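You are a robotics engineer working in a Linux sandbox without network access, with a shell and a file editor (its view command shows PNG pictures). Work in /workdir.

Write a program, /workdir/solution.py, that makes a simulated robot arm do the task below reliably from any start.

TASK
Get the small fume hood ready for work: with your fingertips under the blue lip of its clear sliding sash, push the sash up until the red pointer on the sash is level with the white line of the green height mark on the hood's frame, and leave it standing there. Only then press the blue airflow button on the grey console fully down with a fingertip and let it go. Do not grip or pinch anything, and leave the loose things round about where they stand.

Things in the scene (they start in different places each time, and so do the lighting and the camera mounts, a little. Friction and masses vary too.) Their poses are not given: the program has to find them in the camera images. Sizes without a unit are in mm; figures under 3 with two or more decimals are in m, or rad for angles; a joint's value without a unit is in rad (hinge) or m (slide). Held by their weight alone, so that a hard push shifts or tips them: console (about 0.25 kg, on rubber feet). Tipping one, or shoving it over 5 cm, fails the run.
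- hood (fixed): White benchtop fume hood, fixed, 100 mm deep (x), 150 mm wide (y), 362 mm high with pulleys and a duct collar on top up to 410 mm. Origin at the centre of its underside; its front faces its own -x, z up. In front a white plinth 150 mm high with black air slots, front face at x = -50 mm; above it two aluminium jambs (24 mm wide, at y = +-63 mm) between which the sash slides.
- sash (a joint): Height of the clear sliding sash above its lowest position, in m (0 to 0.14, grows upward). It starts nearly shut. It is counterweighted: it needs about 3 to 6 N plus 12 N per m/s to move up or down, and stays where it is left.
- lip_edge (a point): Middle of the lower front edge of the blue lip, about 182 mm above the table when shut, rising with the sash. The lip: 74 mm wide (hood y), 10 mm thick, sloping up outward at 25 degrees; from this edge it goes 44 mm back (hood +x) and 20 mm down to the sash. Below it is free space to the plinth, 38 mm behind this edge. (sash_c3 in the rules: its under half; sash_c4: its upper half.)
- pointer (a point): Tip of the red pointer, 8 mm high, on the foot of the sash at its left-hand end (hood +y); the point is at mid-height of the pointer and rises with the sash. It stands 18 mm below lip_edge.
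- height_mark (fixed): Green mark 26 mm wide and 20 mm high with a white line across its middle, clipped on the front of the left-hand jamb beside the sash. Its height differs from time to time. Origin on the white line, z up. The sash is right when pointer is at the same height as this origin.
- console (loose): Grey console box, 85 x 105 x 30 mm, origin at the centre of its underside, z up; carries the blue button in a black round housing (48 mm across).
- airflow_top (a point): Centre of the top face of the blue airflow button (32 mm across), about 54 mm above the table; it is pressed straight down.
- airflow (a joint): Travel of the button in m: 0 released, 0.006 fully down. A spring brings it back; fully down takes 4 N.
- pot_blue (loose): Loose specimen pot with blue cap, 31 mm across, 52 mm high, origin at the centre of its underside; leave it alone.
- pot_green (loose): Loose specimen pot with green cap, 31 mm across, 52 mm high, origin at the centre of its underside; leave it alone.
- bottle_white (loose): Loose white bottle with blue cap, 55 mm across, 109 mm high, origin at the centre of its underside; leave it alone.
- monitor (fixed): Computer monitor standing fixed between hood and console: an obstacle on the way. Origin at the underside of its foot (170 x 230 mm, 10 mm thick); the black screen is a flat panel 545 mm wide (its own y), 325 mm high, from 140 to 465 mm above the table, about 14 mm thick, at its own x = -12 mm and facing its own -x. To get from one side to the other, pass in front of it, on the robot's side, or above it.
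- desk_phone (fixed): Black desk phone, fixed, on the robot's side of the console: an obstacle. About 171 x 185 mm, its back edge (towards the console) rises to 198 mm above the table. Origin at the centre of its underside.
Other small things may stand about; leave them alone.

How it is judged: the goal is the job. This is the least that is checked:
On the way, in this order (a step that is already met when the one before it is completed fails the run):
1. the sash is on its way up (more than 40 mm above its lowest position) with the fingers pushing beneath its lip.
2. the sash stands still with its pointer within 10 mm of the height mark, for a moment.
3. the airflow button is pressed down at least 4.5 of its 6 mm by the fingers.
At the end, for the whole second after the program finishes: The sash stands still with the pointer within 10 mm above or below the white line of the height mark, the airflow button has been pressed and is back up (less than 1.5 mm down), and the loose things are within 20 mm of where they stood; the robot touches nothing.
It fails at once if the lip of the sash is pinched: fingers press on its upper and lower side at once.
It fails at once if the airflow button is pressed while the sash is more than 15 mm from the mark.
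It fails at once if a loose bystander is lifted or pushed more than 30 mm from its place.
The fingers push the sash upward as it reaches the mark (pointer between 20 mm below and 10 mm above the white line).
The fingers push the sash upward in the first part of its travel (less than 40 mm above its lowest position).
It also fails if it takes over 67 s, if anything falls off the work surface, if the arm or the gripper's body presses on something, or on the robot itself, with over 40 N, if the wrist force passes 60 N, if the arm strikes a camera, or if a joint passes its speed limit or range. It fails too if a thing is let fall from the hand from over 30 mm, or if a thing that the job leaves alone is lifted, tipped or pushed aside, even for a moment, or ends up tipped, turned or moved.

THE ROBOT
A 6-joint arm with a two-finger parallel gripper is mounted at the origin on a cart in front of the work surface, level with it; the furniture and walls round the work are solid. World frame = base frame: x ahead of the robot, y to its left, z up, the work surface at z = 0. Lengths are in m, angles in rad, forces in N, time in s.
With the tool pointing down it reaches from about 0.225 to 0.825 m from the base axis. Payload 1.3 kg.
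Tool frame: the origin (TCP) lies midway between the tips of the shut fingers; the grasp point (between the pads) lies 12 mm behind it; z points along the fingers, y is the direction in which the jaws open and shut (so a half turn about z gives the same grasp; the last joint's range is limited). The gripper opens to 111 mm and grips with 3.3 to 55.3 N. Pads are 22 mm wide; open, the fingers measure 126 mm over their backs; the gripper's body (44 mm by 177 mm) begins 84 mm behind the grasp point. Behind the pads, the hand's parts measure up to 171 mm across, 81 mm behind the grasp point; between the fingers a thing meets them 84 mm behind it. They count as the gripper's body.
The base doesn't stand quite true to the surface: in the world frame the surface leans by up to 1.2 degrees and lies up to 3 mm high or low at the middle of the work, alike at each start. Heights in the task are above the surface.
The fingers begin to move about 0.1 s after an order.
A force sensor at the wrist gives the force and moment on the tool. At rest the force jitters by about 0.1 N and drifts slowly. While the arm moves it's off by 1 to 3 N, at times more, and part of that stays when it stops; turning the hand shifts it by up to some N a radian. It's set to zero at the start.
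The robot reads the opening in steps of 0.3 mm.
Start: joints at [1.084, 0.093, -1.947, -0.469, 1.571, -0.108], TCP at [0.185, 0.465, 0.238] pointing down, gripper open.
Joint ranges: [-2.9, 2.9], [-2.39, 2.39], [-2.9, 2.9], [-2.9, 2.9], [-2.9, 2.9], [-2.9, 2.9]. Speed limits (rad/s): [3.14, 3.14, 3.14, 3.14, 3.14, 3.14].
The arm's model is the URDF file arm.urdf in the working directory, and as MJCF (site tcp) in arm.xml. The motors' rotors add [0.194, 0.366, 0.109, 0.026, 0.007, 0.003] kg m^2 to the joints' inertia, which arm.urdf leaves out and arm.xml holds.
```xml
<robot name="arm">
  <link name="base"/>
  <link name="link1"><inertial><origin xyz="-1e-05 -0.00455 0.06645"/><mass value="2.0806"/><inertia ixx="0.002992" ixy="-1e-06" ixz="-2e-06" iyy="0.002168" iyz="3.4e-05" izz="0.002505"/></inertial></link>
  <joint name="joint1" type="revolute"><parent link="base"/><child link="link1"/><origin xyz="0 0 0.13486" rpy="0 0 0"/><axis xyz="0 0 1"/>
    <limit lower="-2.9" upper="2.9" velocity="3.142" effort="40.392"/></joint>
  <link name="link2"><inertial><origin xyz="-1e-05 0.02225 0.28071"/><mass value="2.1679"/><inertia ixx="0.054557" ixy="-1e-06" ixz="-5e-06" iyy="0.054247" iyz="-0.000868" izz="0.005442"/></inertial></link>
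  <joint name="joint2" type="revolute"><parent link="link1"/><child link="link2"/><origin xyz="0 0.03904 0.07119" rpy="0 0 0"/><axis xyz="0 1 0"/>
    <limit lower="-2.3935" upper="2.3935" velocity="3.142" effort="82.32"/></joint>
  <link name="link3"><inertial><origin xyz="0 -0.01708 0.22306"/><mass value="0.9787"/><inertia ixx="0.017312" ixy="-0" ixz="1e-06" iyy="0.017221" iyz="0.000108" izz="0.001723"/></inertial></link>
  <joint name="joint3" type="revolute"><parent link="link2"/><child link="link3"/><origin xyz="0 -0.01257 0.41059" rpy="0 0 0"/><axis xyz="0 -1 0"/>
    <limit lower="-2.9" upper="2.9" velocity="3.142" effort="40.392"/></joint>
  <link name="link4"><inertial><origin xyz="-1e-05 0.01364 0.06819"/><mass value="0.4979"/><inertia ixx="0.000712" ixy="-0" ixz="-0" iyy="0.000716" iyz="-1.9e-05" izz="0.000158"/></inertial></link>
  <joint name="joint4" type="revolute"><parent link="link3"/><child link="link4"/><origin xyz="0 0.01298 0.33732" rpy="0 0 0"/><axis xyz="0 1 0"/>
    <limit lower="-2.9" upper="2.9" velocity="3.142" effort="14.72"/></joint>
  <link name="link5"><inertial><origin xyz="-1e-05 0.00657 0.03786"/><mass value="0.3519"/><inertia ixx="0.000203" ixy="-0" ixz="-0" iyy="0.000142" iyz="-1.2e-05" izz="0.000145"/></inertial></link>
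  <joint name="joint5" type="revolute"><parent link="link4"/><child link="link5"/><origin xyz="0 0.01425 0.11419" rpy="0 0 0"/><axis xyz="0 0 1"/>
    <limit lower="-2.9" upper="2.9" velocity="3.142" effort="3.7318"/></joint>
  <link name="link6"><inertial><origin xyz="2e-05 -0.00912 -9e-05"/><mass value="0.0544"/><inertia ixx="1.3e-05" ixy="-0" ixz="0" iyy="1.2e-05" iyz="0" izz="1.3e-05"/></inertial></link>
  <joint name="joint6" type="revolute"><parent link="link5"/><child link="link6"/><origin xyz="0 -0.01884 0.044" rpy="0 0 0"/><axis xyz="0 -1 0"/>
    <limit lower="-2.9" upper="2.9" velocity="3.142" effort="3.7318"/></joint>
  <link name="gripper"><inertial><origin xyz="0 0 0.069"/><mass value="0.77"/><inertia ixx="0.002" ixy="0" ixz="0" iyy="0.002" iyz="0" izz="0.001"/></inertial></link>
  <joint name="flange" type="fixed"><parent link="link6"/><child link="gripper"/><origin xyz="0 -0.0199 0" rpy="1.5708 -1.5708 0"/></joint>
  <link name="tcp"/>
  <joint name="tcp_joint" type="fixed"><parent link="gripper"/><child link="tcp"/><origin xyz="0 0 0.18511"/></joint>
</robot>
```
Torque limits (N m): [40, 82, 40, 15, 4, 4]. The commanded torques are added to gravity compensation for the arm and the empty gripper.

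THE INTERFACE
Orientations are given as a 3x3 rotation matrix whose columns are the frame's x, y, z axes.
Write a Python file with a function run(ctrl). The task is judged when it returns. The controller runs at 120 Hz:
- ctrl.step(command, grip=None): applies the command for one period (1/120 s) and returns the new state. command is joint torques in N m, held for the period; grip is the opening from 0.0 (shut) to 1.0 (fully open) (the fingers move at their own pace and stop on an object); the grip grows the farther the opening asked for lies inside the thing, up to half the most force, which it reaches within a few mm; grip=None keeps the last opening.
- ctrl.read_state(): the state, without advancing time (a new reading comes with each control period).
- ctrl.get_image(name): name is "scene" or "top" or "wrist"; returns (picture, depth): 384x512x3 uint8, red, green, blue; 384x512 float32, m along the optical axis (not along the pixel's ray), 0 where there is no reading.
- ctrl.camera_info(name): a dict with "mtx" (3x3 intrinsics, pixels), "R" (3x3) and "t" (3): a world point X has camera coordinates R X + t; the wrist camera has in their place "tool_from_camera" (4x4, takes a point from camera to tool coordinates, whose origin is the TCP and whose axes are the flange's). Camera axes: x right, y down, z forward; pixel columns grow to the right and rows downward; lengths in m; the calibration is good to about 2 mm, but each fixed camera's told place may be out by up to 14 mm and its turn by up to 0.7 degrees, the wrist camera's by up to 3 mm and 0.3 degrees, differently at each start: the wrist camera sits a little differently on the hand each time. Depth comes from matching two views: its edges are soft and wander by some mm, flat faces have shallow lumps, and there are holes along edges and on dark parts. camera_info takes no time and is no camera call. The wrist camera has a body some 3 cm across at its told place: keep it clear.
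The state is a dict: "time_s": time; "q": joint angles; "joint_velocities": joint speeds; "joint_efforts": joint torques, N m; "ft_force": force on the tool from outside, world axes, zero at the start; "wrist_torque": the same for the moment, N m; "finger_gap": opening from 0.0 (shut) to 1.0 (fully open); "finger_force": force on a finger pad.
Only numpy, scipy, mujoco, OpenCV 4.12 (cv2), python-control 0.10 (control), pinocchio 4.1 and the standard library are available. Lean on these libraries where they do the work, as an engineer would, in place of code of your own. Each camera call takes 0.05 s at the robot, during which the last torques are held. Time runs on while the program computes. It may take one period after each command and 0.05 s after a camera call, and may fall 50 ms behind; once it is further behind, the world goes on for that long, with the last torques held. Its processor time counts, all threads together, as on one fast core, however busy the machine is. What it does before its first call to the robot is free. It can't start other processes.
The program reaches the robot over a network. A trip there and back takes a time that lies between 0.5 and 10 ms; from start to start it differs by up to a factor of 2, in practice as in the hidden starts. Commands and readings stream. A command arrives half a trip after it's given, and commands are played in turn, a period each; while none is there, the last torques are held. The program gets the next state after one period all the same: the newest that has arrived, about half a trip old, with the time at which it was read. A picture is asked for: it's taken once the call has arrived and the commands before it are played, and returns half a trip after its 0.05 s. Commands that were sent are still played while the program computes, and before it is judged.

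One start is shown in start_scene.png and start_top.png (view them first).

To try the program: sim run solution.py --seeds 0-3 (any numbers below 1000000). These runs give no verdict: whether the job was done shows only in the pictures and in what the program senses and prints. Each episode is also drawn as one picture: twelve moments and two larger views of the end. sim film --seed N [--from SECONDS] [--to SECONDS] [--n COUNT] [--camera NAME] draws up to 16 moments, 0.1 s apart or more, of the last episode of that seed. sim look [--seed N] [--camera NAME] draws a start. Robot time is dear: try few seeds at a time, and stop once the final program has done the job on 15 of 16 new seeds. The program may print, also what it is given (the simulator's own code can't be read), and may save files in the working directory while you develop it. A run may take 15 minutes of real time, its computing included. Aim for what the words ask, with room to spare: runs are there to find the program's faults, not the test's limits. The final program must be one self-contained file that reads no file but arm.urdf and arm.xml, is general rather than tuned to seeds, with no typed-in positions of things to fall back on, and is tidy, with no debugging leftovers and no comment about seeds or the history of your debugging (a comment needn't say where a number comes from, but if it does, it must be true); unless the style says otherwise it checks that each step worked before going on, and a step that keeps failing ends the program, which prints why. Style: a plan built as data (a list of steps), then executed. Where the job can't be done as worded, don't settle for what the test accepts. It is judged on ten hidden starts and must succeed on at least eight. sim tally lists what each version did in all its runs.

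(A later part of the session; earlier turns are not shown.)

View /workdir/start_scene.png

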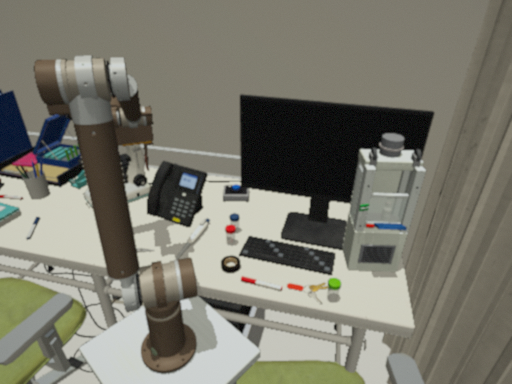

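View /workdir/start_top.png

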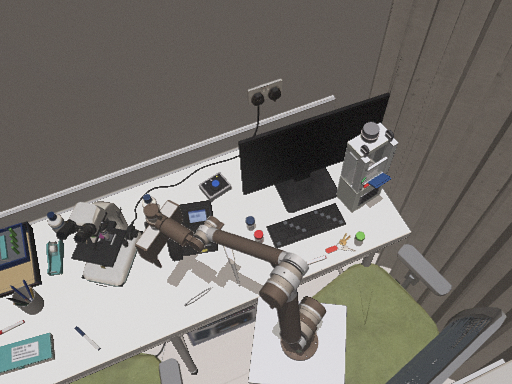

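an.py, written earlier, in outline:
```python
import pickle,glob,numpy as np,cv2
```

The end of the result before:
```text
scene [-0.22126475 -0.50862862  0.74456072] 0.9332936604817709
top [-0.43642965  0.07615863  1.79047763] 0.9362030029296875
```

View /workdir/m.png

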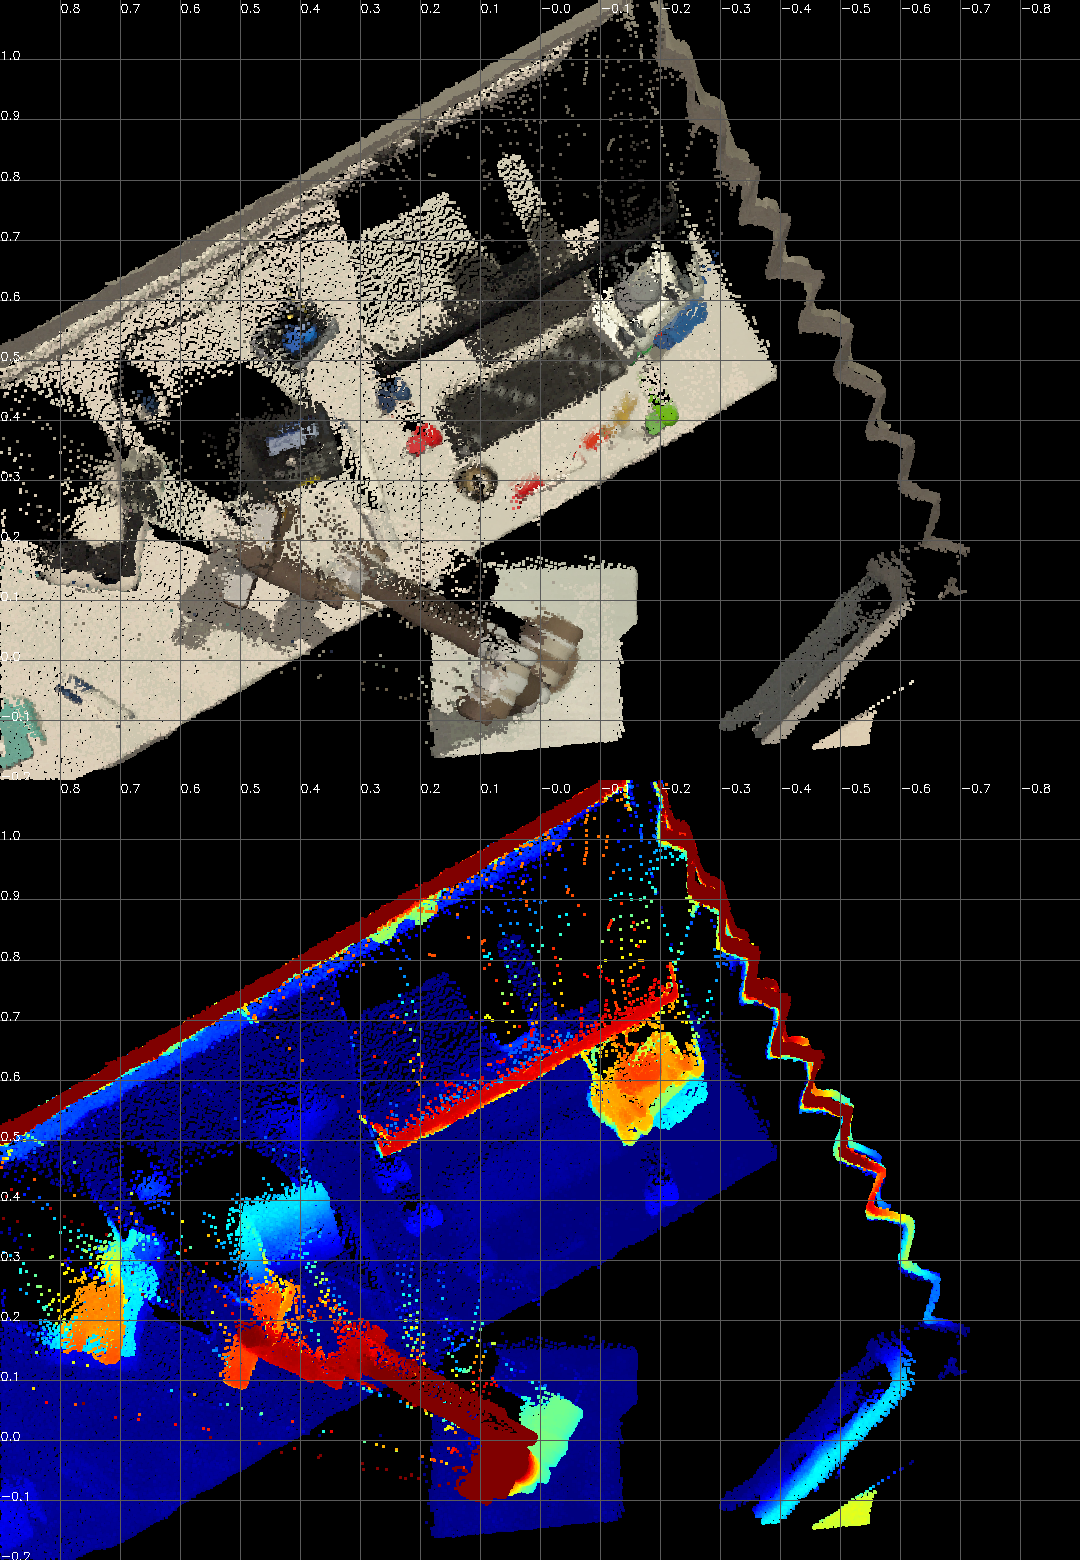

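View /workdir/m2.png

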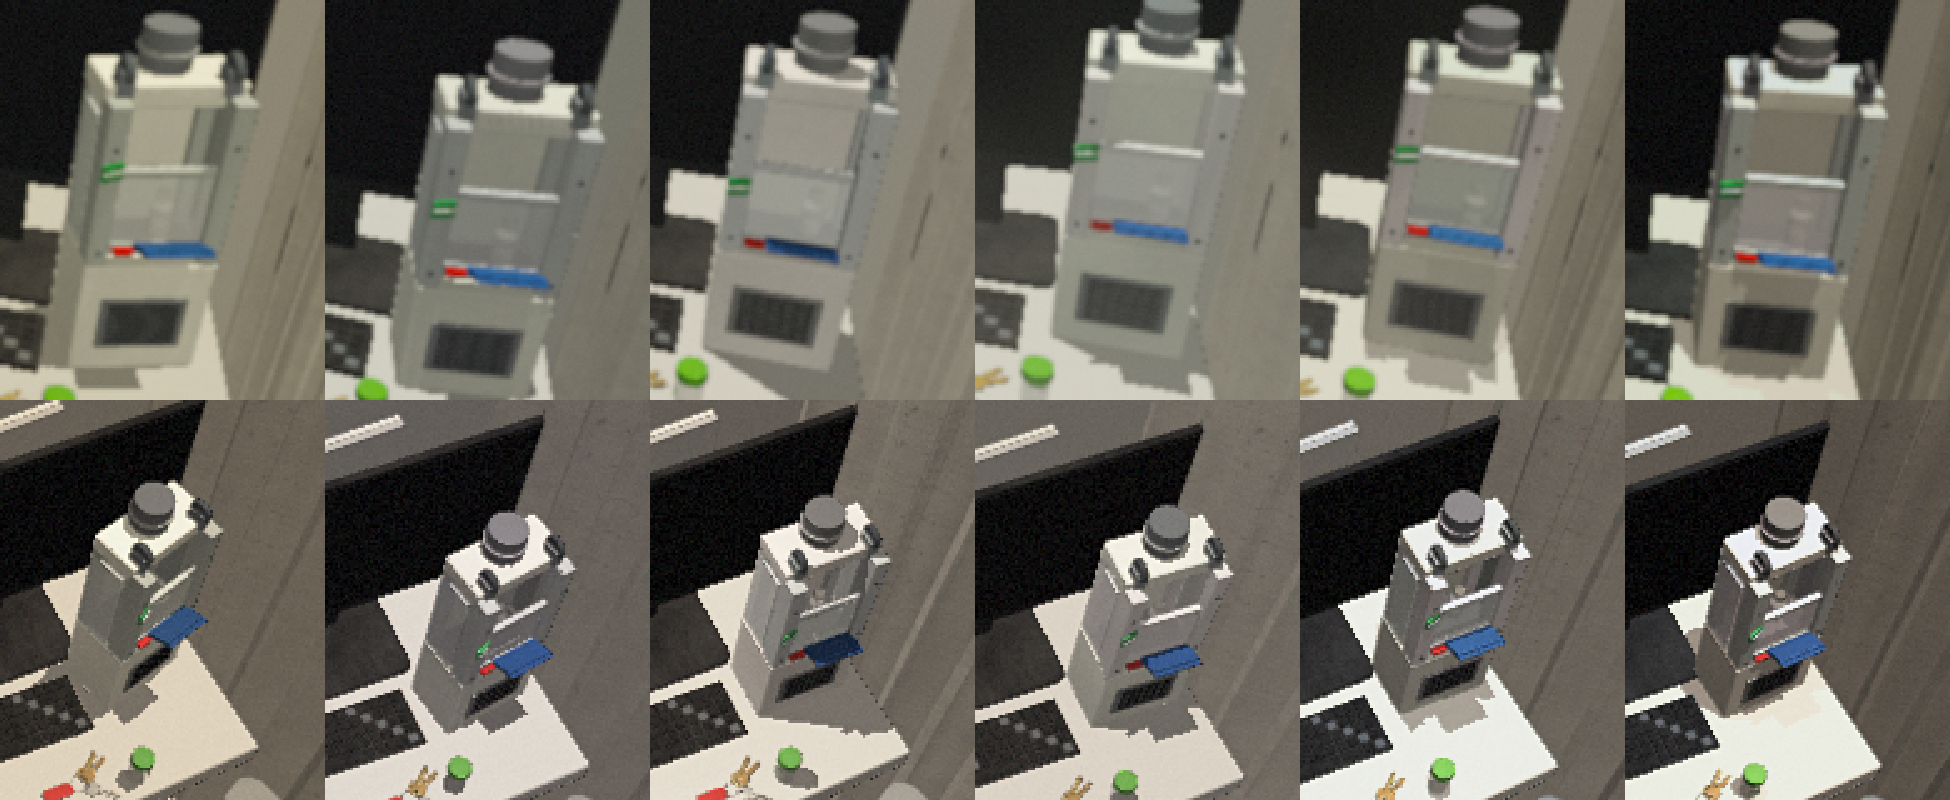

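```bash
cd /workdir; cat > an2.py <<'E'
from an import *
import mujoco
from scipy.optimize import least_squares
from scipy.spatial.transform import Rotation as Ro
np.set_printoptions(precision=3,suppress=True,linewidth=150)
m=mujoco.MjModel.from_xml_path('arm.xml');D=mujoco.MjData(m)
def fk(q):
    D.qpos[:]=q;mujoco.mj_kinematics(m,D);return D.site_xpos[0].copy(),D.site_xmat[0].reshape(3,3).copy()
def ik(p,R,q0):
    def f(q):
        a,b=fk(q);return np.r_[a-p,.2*Ro.from_matrix(b@R.T).as_rotvec()]
    return least_squares(f,q0).x
def Rt(yaw,pit):
    z=np.array([np.cos(yaw)*np.cos(pit),np.sin(yaw)*np.cos(pit),-np.sin(pit)]);y=np.array([np.sin(yaw),-np.cos(yaw),0]);return np.c_[np.cross(y,z),y,z]
if __name__=='__main__':
  print(fk([1.084, 0.093, -1.947, -0.469, 1.571, -0.108]));print(fk([1.0885,0.105,-1.9553,-0.4578,1.5778,-0.1075]))
  for f in fs:
    o=pickle.load(open(f,'rb'));print(f)
    for n in('scene','top'):
        (rgb,d),c=o[n];P=cloud(d,c['mtx'],c['R'],c['t']);hsv=cv2.cvtColor(rgb,cv2.COLOR_RGB2HSV)
        mk=(hsv[...,0]>98)&(hsv[...,0]<118)&(hsv[...,1]>130)&(hsv[...,2]>40)
        N,L,st,_=cv2.connectedComponentsWithStats(mk.astype(np.uint8))
        for i in range(1,N):
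            k=(L==i)&(d>0)
            if k.sum()>12:
                p=np.median(P[k],0)
                if p[1]<.55 and p[0]>0.3:print('  ',n,k.sum(),p,np.median(hsv[k],0))
                if p[1]<0 and .12<p[2]<.22 and n=='scene':
                    Q=P[(np.linalg.norm(P[...,:2]-p[:2],axis=-1)<.075)&(P[...,2]>.02)&(P[...,2]<.13)][:,:2]
                    w,v=np.linalg.eigh(np.cov(Q.T));nn=v[:,0]*np.sign(v[0,0]);print('     yaw',np.degrees(np.arctan2(nn[1],nn[0])),w**.5)
        Q=P[(d>0)&(P[...,2]>.25)&(P[...,2]<.45)&(hsv[...,2]<45)&(P[...,0]>.42)&(P[...,0]<.8)&(abs(P[...,1])<.4)]
        print('   mon',len(Q),np.median(Q[Q[:,1]>np.percentile(Q[:,1],98)],0))
  for yaw in(10,20,35,50):
    for pit in(15,25):
      for z in(.16,.29):
        y=np.radians(yaw);q=ik(np.array([.56,-.2,z]),Rt(y,np.radians(pit)),[-.7,.1,-2,-1,2.5,0]);fk(q);print(yaw,pit,z,q,D.xpos[4],D.xpos[6])
E
python an2.py
```

```text
(array([0.185, 0.465, 0.238]), array([[ 0.37 ,  0.929, -0.   ],
       [ 0.929, -0.37 , -0.   ],
       [-0.   , -0.   , -1.   ]]))
(array([0.179, 0.461, 0.227]), array([[ 0.366,  0.93 , -0.021],
       [ 0.93 , -0.366, -0.025],
       [-0.031, -0.01 , -0.999]]))
d/g0_1026.pkl
   scene 40 [0.539 0.384 0.052] [106. 201. 139.]
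   scene 138 [ 0.56  -0.245  0.187] [104. 171. 137.]
     yaw 45.82418801069026 [0.003 0.038]
   mon 8197 [0.497 0.237 0.356]
   top 182 [ 0.548 -0.223  0.175] [107. 150. 124.]
   top 60 [0.53  0.411 0.046] [109.  177.  171.5]
   mon 4119 [0.483 0.26  0.357]
d/g1_1024.pkl
   scene 13 [0.39  0.4   0.164] [110. 141. 111.]
   scene 36 [0.538 0.371 0.042] [107. 204. 124.]
   scene 18 [0.425 0.246 0.059] [106.  141.   90.5]
   scene 135 [ 0.528 -0.257  0.192] [105. 180. 148.]
     yaw 37.720944088703455 [0.002 0.038]
   mon 7957 [0.49  0.249 0.359]
   top 166 [ 0.533 -0.267  0.196] [109. 159. 142.]
   top 55 [0.542 0.356 0.052] [110. 180. 171.]
   top 15 [0.389 0.384 0.168] [112. 142. 123.]
   mon 4227 [0.49  0.232 0.344]
d/g2_1023.pkl
   scene 35 [0.556 0.385 0.052] [108. 196. 143.]
   scene 15 [0.429 0.239 0.065] [106. 143.  94.]
   scene 99 [ 0.522 -0.241  0.182] [107. 176.  91.]
     yaw 28.987245627482736 [0.003 0.037]
   mon 7935 [0.487 0.249 0.352]
   top 54 [0.583 0.384 0.058] [110. 176. 180.]
   top 142 [ 0.547 -0.242  0.184] [109. 160.  60.]
   mon 3887 [0.507 0.247 0.352]
d/g3_1019.pkl
   scene 19 [0.576 0.383 0.061] [108. 159. 174.]
   scene 109 [ 0.536 -0.258  0.197] [106. 155. 151.]
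     yaw 27.123543899387695 [0.003 0.038]
   mon 7835 [0.491 0.227 0.362]
   top 57 [0.589 0.385 0.051] [110. 181. 176.]
   top 158 [ 0.55  -0.252  0.187] [108. 156. 142.]
   mon 4018 [0.499 0.233 0.383]
d/g4_1053.pkl
   scene 19 [0.547 0.399 0.054] [107. 164. 172.]
   scene 119 [ 0.544 -0.242  0.199] [104. 165. 155.]
     yaw 28.580664637299435 [0.003 0.038]
   mon 8244 [0.48  0.24  0.363]
   top 165 [ 0.545 -0.243  0.175] [107. 156. 162.]
   top 59 [0.552 0.393 0.036] [109. 179. 209.]
   mon 4372 [0.479 0.236 0.378]
d/g5_1056.pkl
   scene 35 [0.575 0.384 0.042] [107. 208. 151.]
   scene 14 [0.439 0.249 0.06 ] [107.  143.5  83. ]
   scene 113 [ 0.556 -0.237  0.18 ] [105. 180. 155.]
     yaw 32.45016787575404 [0.003 0.038]
   mon 8529 [0.495 0.242 0.374]
   top 157 [ 0.553 -0.242  0.17 ] [108. 157. 153.]
   top 52 [0.583 0.377 0.037] [110.  179.5 210. ]
   mon 4195 [0.494 0.235 0.336]
10 15 0.16 [-0.728  1.051 -2.097 -2.739  2.431 -0.317] [ 0.291 -0.206  0.073] [ 0.365 -0.234  0.213]
10 15 0.29 [-0.728  0.678 -2.173 -2.442  2.431 -0.317] [ 0.291 -0.206  0.203] [ 0.365 -0.234  0.343]
10 25 0.16 [-0.704  0.892 -2.208 -2.469  2.343 -0.471] [ 0.28  -0.186  0.127] [ 0.377 -0.232  0.247]
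10 25 0.29 [-0.704  0.503 -2.225 -2.097  2.343 -0.471] [ 0.28  -0.186  0.257] [ 0.377 -0.232  0.377]
20 15 0.16 [-0.774  1.021 -2.081 -2.548  2.628 -0.495] [ 0.287 -0.226  0.083] [ 0.374 -0.268  0.213]
20 15 0.29 [-0.774  0.656 -2.144 -2.246  2.628 -0.495] [ 0.287 -0.226  0.213] [ 0.374 -0.268  0.343]
20 25 0.16 [-0.748  0.842 -2.197 -2.242  2.509 -0.689] [ 0.277 -0.203  0.144] [ 0.385 -0.264  0.247]
20 25 0.29 [-0.748  0.466 -2.193 -1.863  2.509 -0.689] [ 0.277 -0.203  0.274] [ 0.385 -0.264  0.377]
35 15 0.16 [-0.81   0.859 -2.135 -1.932  2.841 -1.041] [ 0.277 -0.234  0.141] [ 0.398 -0.314  0.213]
35 15 0.29 [-0.81   0.502 -2.135 -1.576  2.841 -1.041] [ 0.277 -0.234  0.271] [ 0.398 -0.314  0.343]
35 25 0.16 [-0.783  0.689 -2.173 -1.651  2.673 -1.171] [ 0.279 -0.222  0.199] [ 0.408 -0.307  0.247]
35 25 0.29 [-0.783  0.354 -2.108 -1.252  2.673 -1.171] [ 0.279 -0.222  0.329] [ 0.408 -0.307  0.377]
50 15 0.16 [-0.812  0.552 -1.977 -0.559  2.857 -1.985] [ 0.31  -0.27   0.279] [ 0.433 -0.352  0.213]
50 15 0.29 [-0.812  0.318 -1.839 -0.186  2.857 -1.985] [ 0.31  -0.27   0.409] [ 0.433 -0.352  0.343]
50 25 0.16 [-0.788  0.527 -2.005 -0.772  2.697 -1.78 ] [ 0.31  -0.255  0.284] [ 0.441 -0.342  0.247]
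50 25 0.29 [-0.788  0.29  -1.861 -0.391  2.697 -1.78 ] [ 0.31  -0.255  0.414] [ 0.441 -0.342  0.377]
```

```bash
cd /workdir; cat > an3.py <<'E'
from an2 import *
def plane(Q):
    k=np.ones(len(Q),bool)
    for th in(.02,.01,.006,.004,.004):
        A=np.c_[Q[:,:2]-[.3,.3],np.ones(len(Q))];c=np.linalg.lstsq(A[k],Q[k,2],rcond=None)[0];k=abs(A@c-Q[:,2])<th
    return c*1000
def wcloud(d,c,q):
    p,R=fk(q);T=np.eye(4);T[:3,:3]=R;T[:3,3]=p;T=np.linalg.inv(T@c['tool_from_camera']);return cloud(d,c['mtx'],T[:3,:3],T[:3,3])
if __name__=='__main__':
  for f in fs:
    o=pickle.load(open(f,'rb'));r=[]
    for n in('scene','top'):
        (rgb,d),c=o[n];P=cloud(d,c['mtx'],c['R'],c['t']);r.append(plane(P[(d>0)&(abs(P[...,2])<.04)&(np.hypot(P[...,0],P[...,1])>.3)]))
    (rgb,d),c=o['wrist']
    for q in(o['s']['q'],[1.084, 0.093, -1.947, -0.469, 1.571, -0.108]):
        P=wcloud(d,c,q);r.append(plane(P[(d>0)&(abs(P[...,2])<.04)]))
    print(*r)
  D.qpos[:]=o['s']['q'];mujoco.mj_forward(m,D);print(D.qfrc_bias,o['s']['joint_efforts'],d[d>0].min())
E
python an3.py
```

```text
[-6.887  9.5    2.948] [-9.079 11.202  0.741] [-21.776  -3.134   1.744] [-1.04  21.575 11.632]
[-2.696 -1.346 -2.375] [-10.078  -5.414  10.665] [-22.848  -2.072   2.423] [-2.051 22.649 12.326]
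[-6.473 14.46   4.771] [-1.941  7.902 10.881] [-17.974  -3.161   0.574] [ 2.733 21.56  10.412]
[-17.161  12.051  16.573] [-8.025  3.514  7.308] [-24.532  -1.856   0.721] [-3.817 22.828 10.597]
[-13.293   2.452   8.198] [-9.658  4.401 -5.404] [-21.995  -3.483   0.891] [-1.233 21.26  10.785]
[-12.445  -1.379  -1.598] [-5.305  2.198 -4.185] [-19.693  -2.28    0.162] [ 1.03  22.359 10.008]
[  0.    -10.635   8.89   -2.111   0.006   0.   ] [ -0.128 -10.617   8.095  -1.826  -0.011   0.003] 0.06501281
```

```bash
cd /workdir; cat > probe.py <<'E'
import numpy as np, pickle, os, mujoco, cv2
from scipy.optimize import least_squares
from scipy.spatial.transform import Rotation as Ro
m=mujoco.MjModel.from_xml_path('arm.xml');m.opt.gravity[:]=0;D=mujoco.MjData(m)
def fk(q):
    D.qpos[:]=q;mujoco.mj_kinematics(m,D);return D.site_xpos[0].copy(),D.site_xmat[0].reshape(3,3).copy()
def ik(p,R,q0):
    def f(q):
        a,b=fk(q);return np.r_[a-p,.2*Ro.from_matrix(b@R.T).as_rotvec()]
    return least_squares(f,q0).x
def Rt(yaw,pit):
    yaw,pit=np.radians([yaw,pit])
    z=np.array([np.cos(yaw)*np.cos(pit),np.sin(yaw)*np.cos(pit),-np.sin(pit)]);y=np.array([np.sin(yaw),-np.cos(yaw),0]);return np.c_[np.cross(y,z),y,z]
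q0=np.array([1.084, 0.093, -1.947, -0.469, 1.571, -0.108])
h=[-.7,.1,-2,-1,2.5,0]
Q=[ik([.2,.33,.34],Rt(60,90),q0), ik([.33,-.15,.34],Rt(-20,80),[-.5,0,-2,-.5,1.57,0]), ik([.45,-.28,.25],Rt(20,22),h), ik([.44,-.24,.25],Rt(5,22),h),ik([.44,-.29,.21],Rt(28,25),h),
   ik([.33,-.15,.34],Rt(-20,80),[-.5,0,-2,-.5,1.57,0]),ik([.26,.28,.34],Rt(45,80),q0),ik([.42,.41,.30],Rt(30,80),q0),ik([.42,.41,.30],Rt(70,90),q0)]
def run(ctrl):
    s=ctrl.read_state();I=np.zeros(6);log=[];shots=[];W=np.array([22,22,22,24,28,30.]);M=np.zeros((6,6))
    def step(q,v,a,g=None):
        nonlocal s,I
        D.qpos[:]=s['q'];D.qvel[:]=v;mujoco.mj_forward(m,D);mujoco.mj_fullM(m,M,D.qM) if hasattr(D,'qM') else mujoco.mj_fullM(m,D,M)
        e=q-s['q'];I+=M@(W**2*e)*5/120
        tau=M@(a+W**2*e+1.6*W*(v-s['joint_velocities']))+I+D.qfrc_bias
        s=ctrl.step(tau,g);log.append(np.r_[s['time_s'],q,s['q'],s['joint_velocities'],tau,I,s['ft_force'],v])
    z=np.zeros(6);q=s['q'].copy()
    for i in range(60):step(q,z,z)
    for k,g in enumerate(Q):
        T=max(1.2,abs(g-q).max()*1.6);n=int(T*120)
        for i in range(1,n+1):
            u=i/n;step(q+(g-q)*(10*u**3-15*u**4+6*u**5),(g-q)*30*u*u*(1-u)**2/T,(g-q)*60*u*(1-u)*(1-2*u)/T**2,0. if k in(4,8) else 1.)
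        q=g
        for i in range(70):step(q,z,z)
        if k in(5,6):continue
        o={'s':s}
        for nme in('wrist','scene','top'):
            o[nme]=(ctrl.get_image(nme),ctrl.camera_info(nme))
            for i in range(8):step(q,z,z)
        shots.append(o)
    pickle.dump((np.array(log),shots),open('/workdir/d/probe.pkl','wb'))
if __name__=='__main__':
    print(np.round(Q,2),mujoco.__version__,mujoco.mj_fullM.__doc__)
E
python probe.py
```

```text
[[ 0.89 -0.27 -1.96 -0.11  1.57 -0.16]
 [-0.6  -0.43 -2.14 -0.3   1.61 -0.25]
 [-1.07  0.38 -2.36 -1.53  2.73 -1.18]
 [-0.99  0.58 -2.51 -2.38  2.53 -0.61]
 [-1.09  0.32 -2.28 -1.    2.71 -1.59]
 [-0.6  -0.43 -2.14 -0.3   1.61 -0.25]
 [ 0.67 -0.37 -2.11 -0.34  1.59 -0.11]
 [ 0.69  0.18 -1.74 -0.52  1.54  0.17]
 [ 0.68  0.24 -1.57 -0.24  1.57 -0.54]] 3.10.0 mj_fullM(m: mujoco._structs.MjModel, d: mujoco._structs.MjData, dst: typing.Annotated[numpy.typing.NDArray[numpy.float64], "[m, n]", "flags.writeable", "flags.c_contiguous"]) -> None

Convert sparse inertia matrix into full (i.e. dense) matrix.
```

```bash
cd /workdir; sed -i 's/mujoco.mj_fullM(m,M,D.qM) if hasattr(D,.qM.) else //' probe.py; sim run probe.py --seeds 1; cat > pl.py <<'E'
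import pickle,numpy as np,cv2,sys
def plot(t,series,fn):
    rows=[]
    cols=[(0,0,255),(0,160,0),(255,0,0),(0,160,200),(200,0,200),(0,0,0)]
    for name,Y in series:
        im=np.full((260,1700,3),255,np.uint8);lo,hi=Y.min(),Y.max()
        f=lambda y:(250-(y-lo)/(hi-lo+1e-12)*240)
        cv2.line(im,(0,int(f(0))),(1700,int(f(0))),(180,180,180))
        for s in range(int(t[0]),int(t[-1])+1,2):
            x=int((s-t[0])/(t[-1]-t[0])*1690);cv2.line(im,(x,0),(x,260),(220,220,220));cv2.putText(im,str(s),(x,255),0,.4,(0,0,0))
        for j in range(Y.shape[1]):cv2.polylines(im,[np.c_[(t-t[0])/(t[-1]-t[0])*1690,f(Y[:,j])].astype(np.int32)],False,cols[j])
        cv2.putText(im,f'{name} [{lo:.4f},{hi:.4f}]',(5,15),0,.6,(0,0,0));rows.append(im)
    cv2.imwrite(fn,np.vstack(rows))
if __name__=='__main__':
    L,sh=pickle.load(open('d/probe.pkl','rb'))
    plot(L[:,0],[('e',L[:,1:7]-L[:,7:13]),('v',L[:,13:19]),('I123',L[:,25:28]),('I456',L[:,28:31]),('F',L[:,31:34])],'m.png')
    cv2.imwrite('m2.png',np.vstack([np.hstack([o[n][0][0] for o in sh[i:i+4]]+[np.zeros((384,512,3),np.uint8)]*(4-len(sh[i:i+4]))) for i in(0,4) for n in('wrist','scene')])[...,::-1])
E
python pl.py
```

View /workdir/m.png

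View /workdir/m2.png

```text
seed 1: ran (25.4 s, 0.2 s of it while the program computed)
  peaks (forces smoothed over 0.04 s; joint_speed as a share of its limit): {'wrist_N': 3.12, 'joint_speed': 0.4}
seed 1 drawn, picture: /workdir/pics/film_7_1.png
1 run
```

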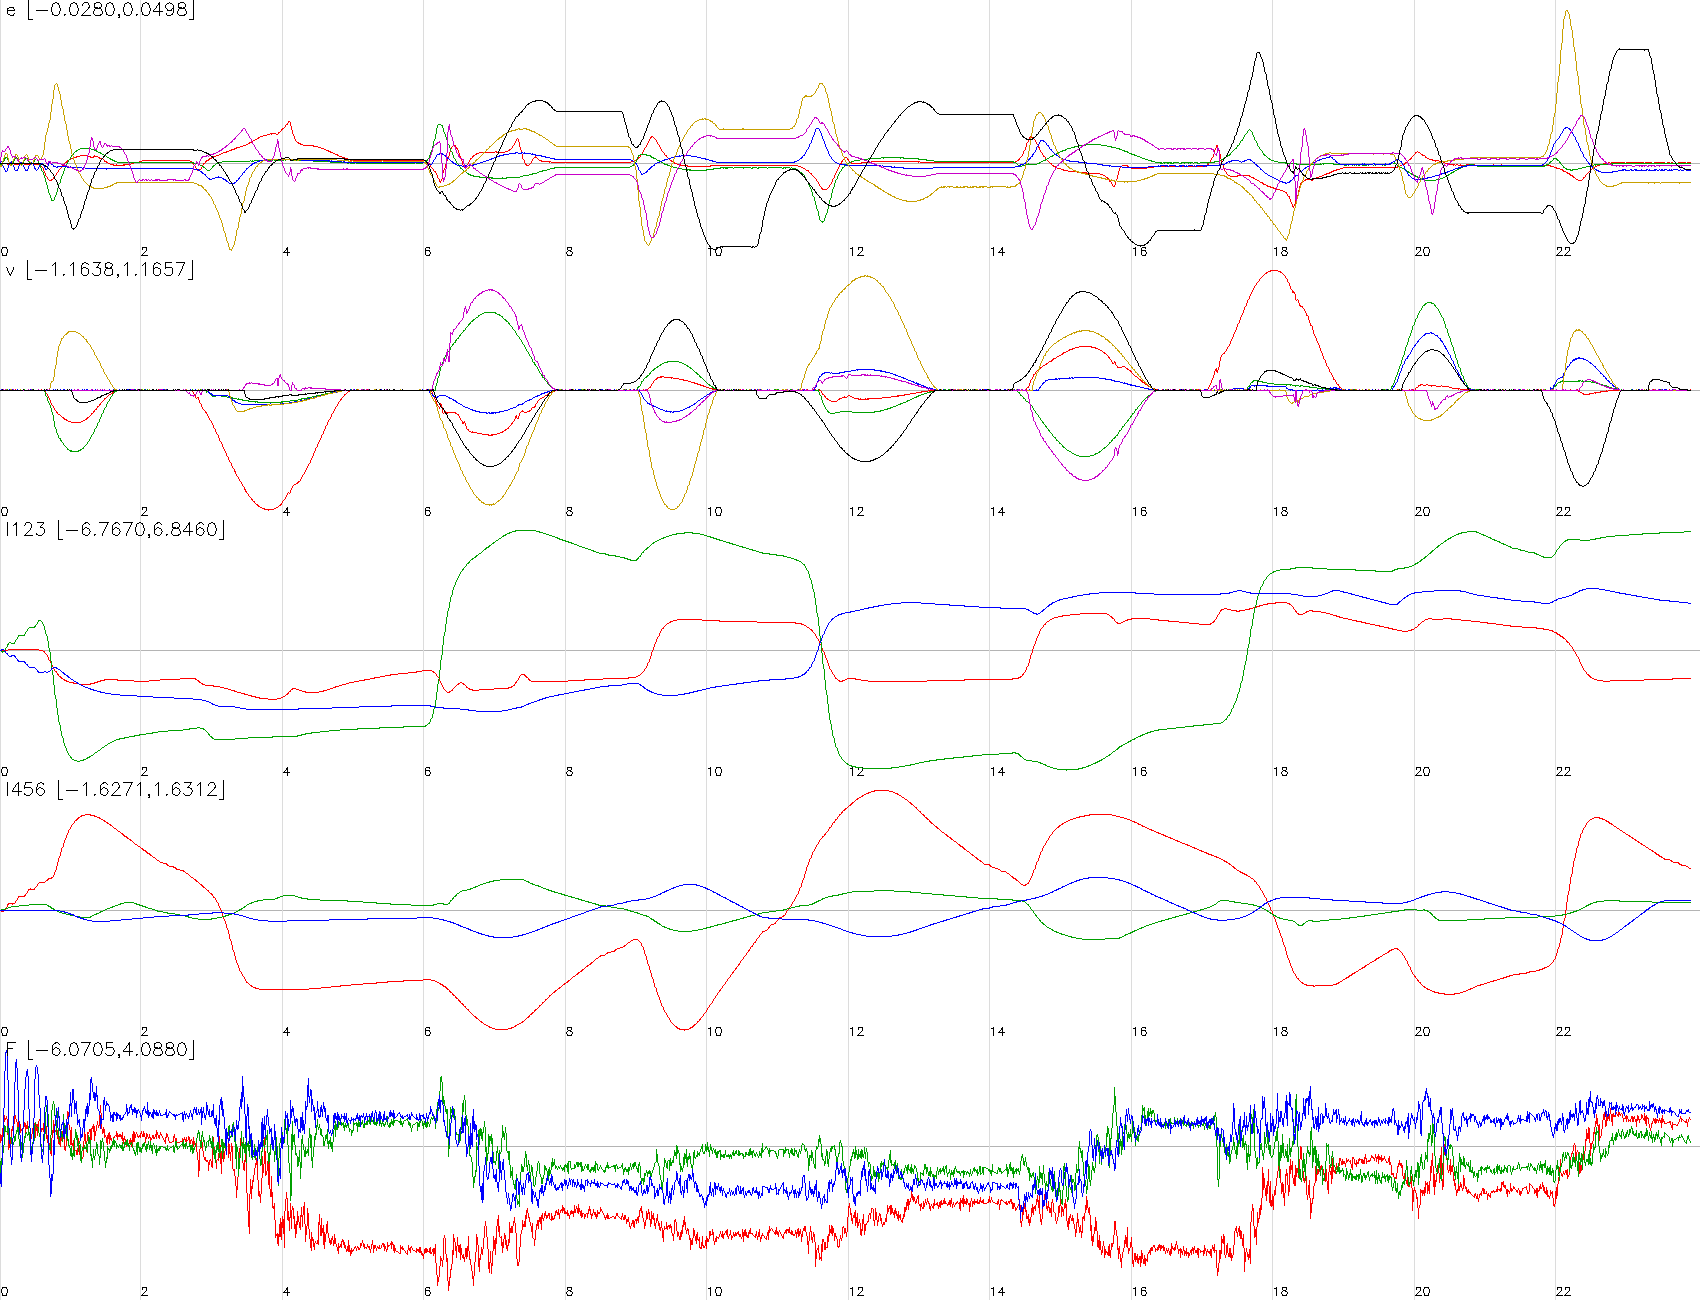

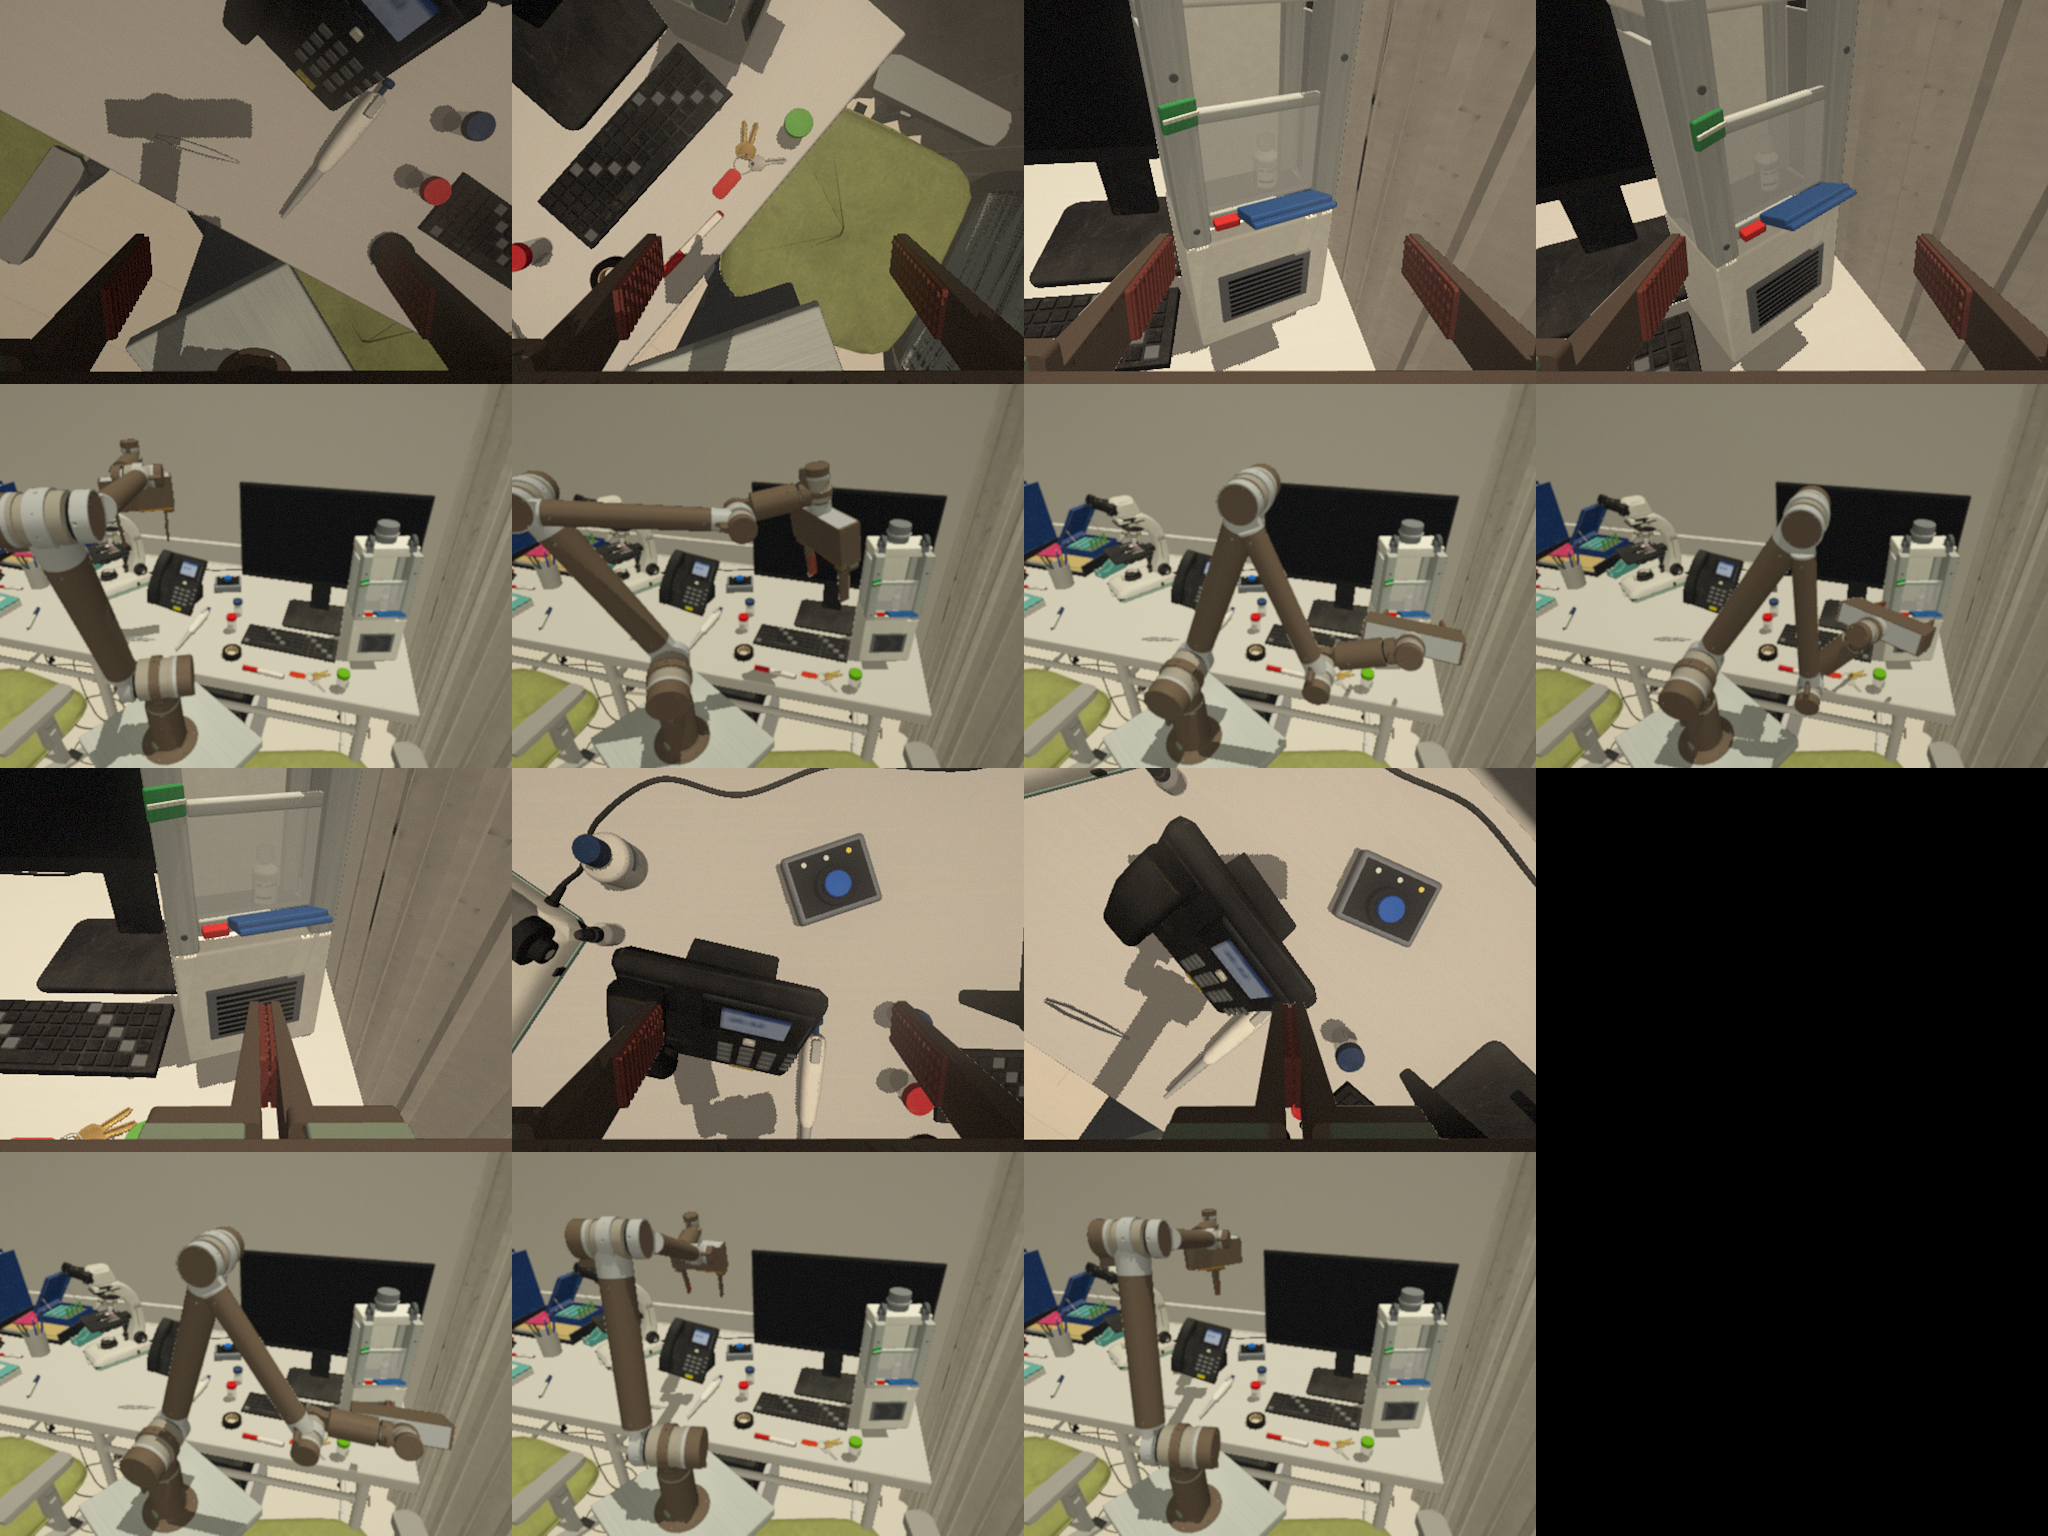

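```bash
cd /workdir; cat > an4.py <<'E'
from an3 import *
from pl import plot
from scipy.signal import savgol_filter
L,sh=pickle.load(open('d/probe.pkl','rb'))
t=L[:,0];q=L[:,7:13];v=L[:,13:19];tau=L[:,19:25]
a=savgol_filter(v,15,2,deriv=1,axis=0)*120
res=[];G=[]
for i in range(len(t)):
    D.qpos[:]=q[i];D.qvel[:]=0;mujoco.mj_forward(m,D);g=D.qfrc_bias.copy();G.append(g)
    D.qvel[:]=v[i];mujoco.mj_forward(m,D);M=np.zeros((6,6));mujoco.mj_fullM(m,D,M);res.append(tau[max(i-1,0)]-M@a[i]-(D.qfrc_bias-g))
res=np.array(res);G=np.array(G);print(np.diag(M))
im=np.full((800,1500,3),255,np.uint8)
for j in range(6):
    k=abs(v[:,j])>.04;s=np.sign(v[k,j]);A=np.c_[s,v[k,j],s*abs(G[k,j]),np.ones(k.sum()),G[k,j]]
    if j in(0,5):A=A[:,[0,1,3]]
    c=np.linalg.lstsq(A,res[k,j],rcond=None)[0];print(j,c,np.std(A@c-res[k,j]),G[:,j].min(),G[:,j].max())
    for x,y in zip(v[:,j],res[:,j]):cv2.circle(im,(int(250+j%3*500+x*200),int(200+j//3*400-y/abs(res[:,j]).max()*190)),1,(0,0,0))
cv2.imwrite('m.png',im)
dq=np.cumsum(v,0)/120;
plot(t[:400],[('q-q0',q[:400]-q[0]),('v',v[:400]),('q-intv',(q-q[0]-dq)[:400])],'m2.png')
for o in sh:
    (rgb,d),c=o['wrist'];P=wcloud(d,c,o['s']['q']);hsv=cv2.cvtColor(rgb,cv2.COLOR_RGB2HSV);print('shot',fk(o['s']['q'])[0],'table',plane(P[(d>0)&(abs(P[...,2])<.02)]))
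    for nm,mk in(('blue',(hsv[...,0]>98)&(hsv[...,0]<118)&(hsv[...,1]>110)),('green',(hsv[...,0]>55)&(hsv[...,0]<85)&(hsv[...,1]>110)),('red',((hsv[...,0]>170)|(hsv[...,0]<6))&(hsv[...,1]>160))):
        N,Lb,st,_=cv2.connectedComponentsWithStats((mk&(hsv[...,2]>50)).astype(np.uint8))
        for i in range(1,N):
            k=(Lb==i)&(d>0)
            if k.sum()>80:print('   ',nm,k.sum(),st[i,4],np.round(np.median(P[k],0)*1000,1),np.median(hsv[k],0))
E
python an4.py
```

View /workdir/m.png

View /workdir/m2.png

```text
[0.864 1.473 0.564 0.069 0.018 0.004]
0 [1.701 1.142 0.   ] 0.1960520597450004 0.0 0.0
1 [3.763 1.596 0.212 0.047 0.008] 0.2007884293349526 -13.603658836396772 -2.9148619240372886
2 [ 1.635  0.886  0.158 -0.009  0.001] 0.06600533394318923 2.115398622166836 9.8579046065244
3 [0.545 0.754 0.204 0.055 0.025] 0.02681549663335409 -2.250942480695829 -1.7330687563523899
4 [ 0.116  0.355  0.118  0.001 -0.005] 0.023935440289880434 -0.024656591393967947 0.7315004577594124
5 [0.123 0.41  0.   ] 0.002238845269200803 -1.2365932220009812e-06 1.9855855343697826e-05
shot [0.199 0.33  0.34 ] table [-14.524   0.955   4.753]
    blue 101 101 [391.5 386.1 168.6] [112. 130.  57.]
    red 550 561 [365.9 183.9  68.6] [  1. 176. 140.]
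shot [ 0.33 -0.15  0.34] table [12.116 19.524 11.123]
    red 428 428 [362.4 -93.    7.3] [  3. 180. 184.]
    red 461 462 [366.  174.6  68.4] [  0. 198. 170.]
    red 202 231 [285.9  12.5  18.2] [  1.  199.   95.5]
shot [ 0.45  -0.28   0.251] table [-49.709  25.22   28.576]
    blue 2030 2061 [ 548.  -242.   193.5] [107. 132. 129.]
    green 825 826 [ 512.4 -178.   279.9] [ 63. 132.  93.]
    red 319 319 [ 532.4 -195.5  176.5] [  1. 199. 215.]
shot [ 0.44  -0.241  0.251] table [-34.911  33.969  29.673]
    blue 2224 2246 [ 548.3 -238.4  192.8] [107. 133. 120.]
    green 759 762 [ 511.4 -177.   280.2] [ 62. 129.  84.]
    red 342 344 [ 532.9 -194.7  176.4] [  1.  200.  197.5]
shot [ 0.44 -0.29  0.21] table [-12.144   0.902   4.779]
    blue 1488 1514 [ 548.4 -245.8  193.8] [108. 121. 127.]
    green 1006 1029 [ 512.5 -177.9  279.7] [ 62. 127.  91.]
    red 327 329 [ 531.8 -196.   176. ] [  1. 189. 197.]
shot [0.42 0.41 0.3 ] table [-13.352   2.467   5.024]
    blue 314 316 [434.9 632.7 112.3] [107. 120.  68.]
    blue 575 578 [539.3 392.7  55.6] [109. 147. 154.]
    blue 130 130 [389.2 400.3 168.8] [111. 134.  78.]
    red 505 561 [365.1 188.1  68.9] [  1. 185. 178.]
shot [0.419 0.41  0.3  ] table [-13.555   1.527   5.1  ]
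    blue 584 587 [538.5 391.4  55.7] [109. 148. 159.]
    blue 116 116 [388.  398.9 169.2] [112. 127.  83.]
```

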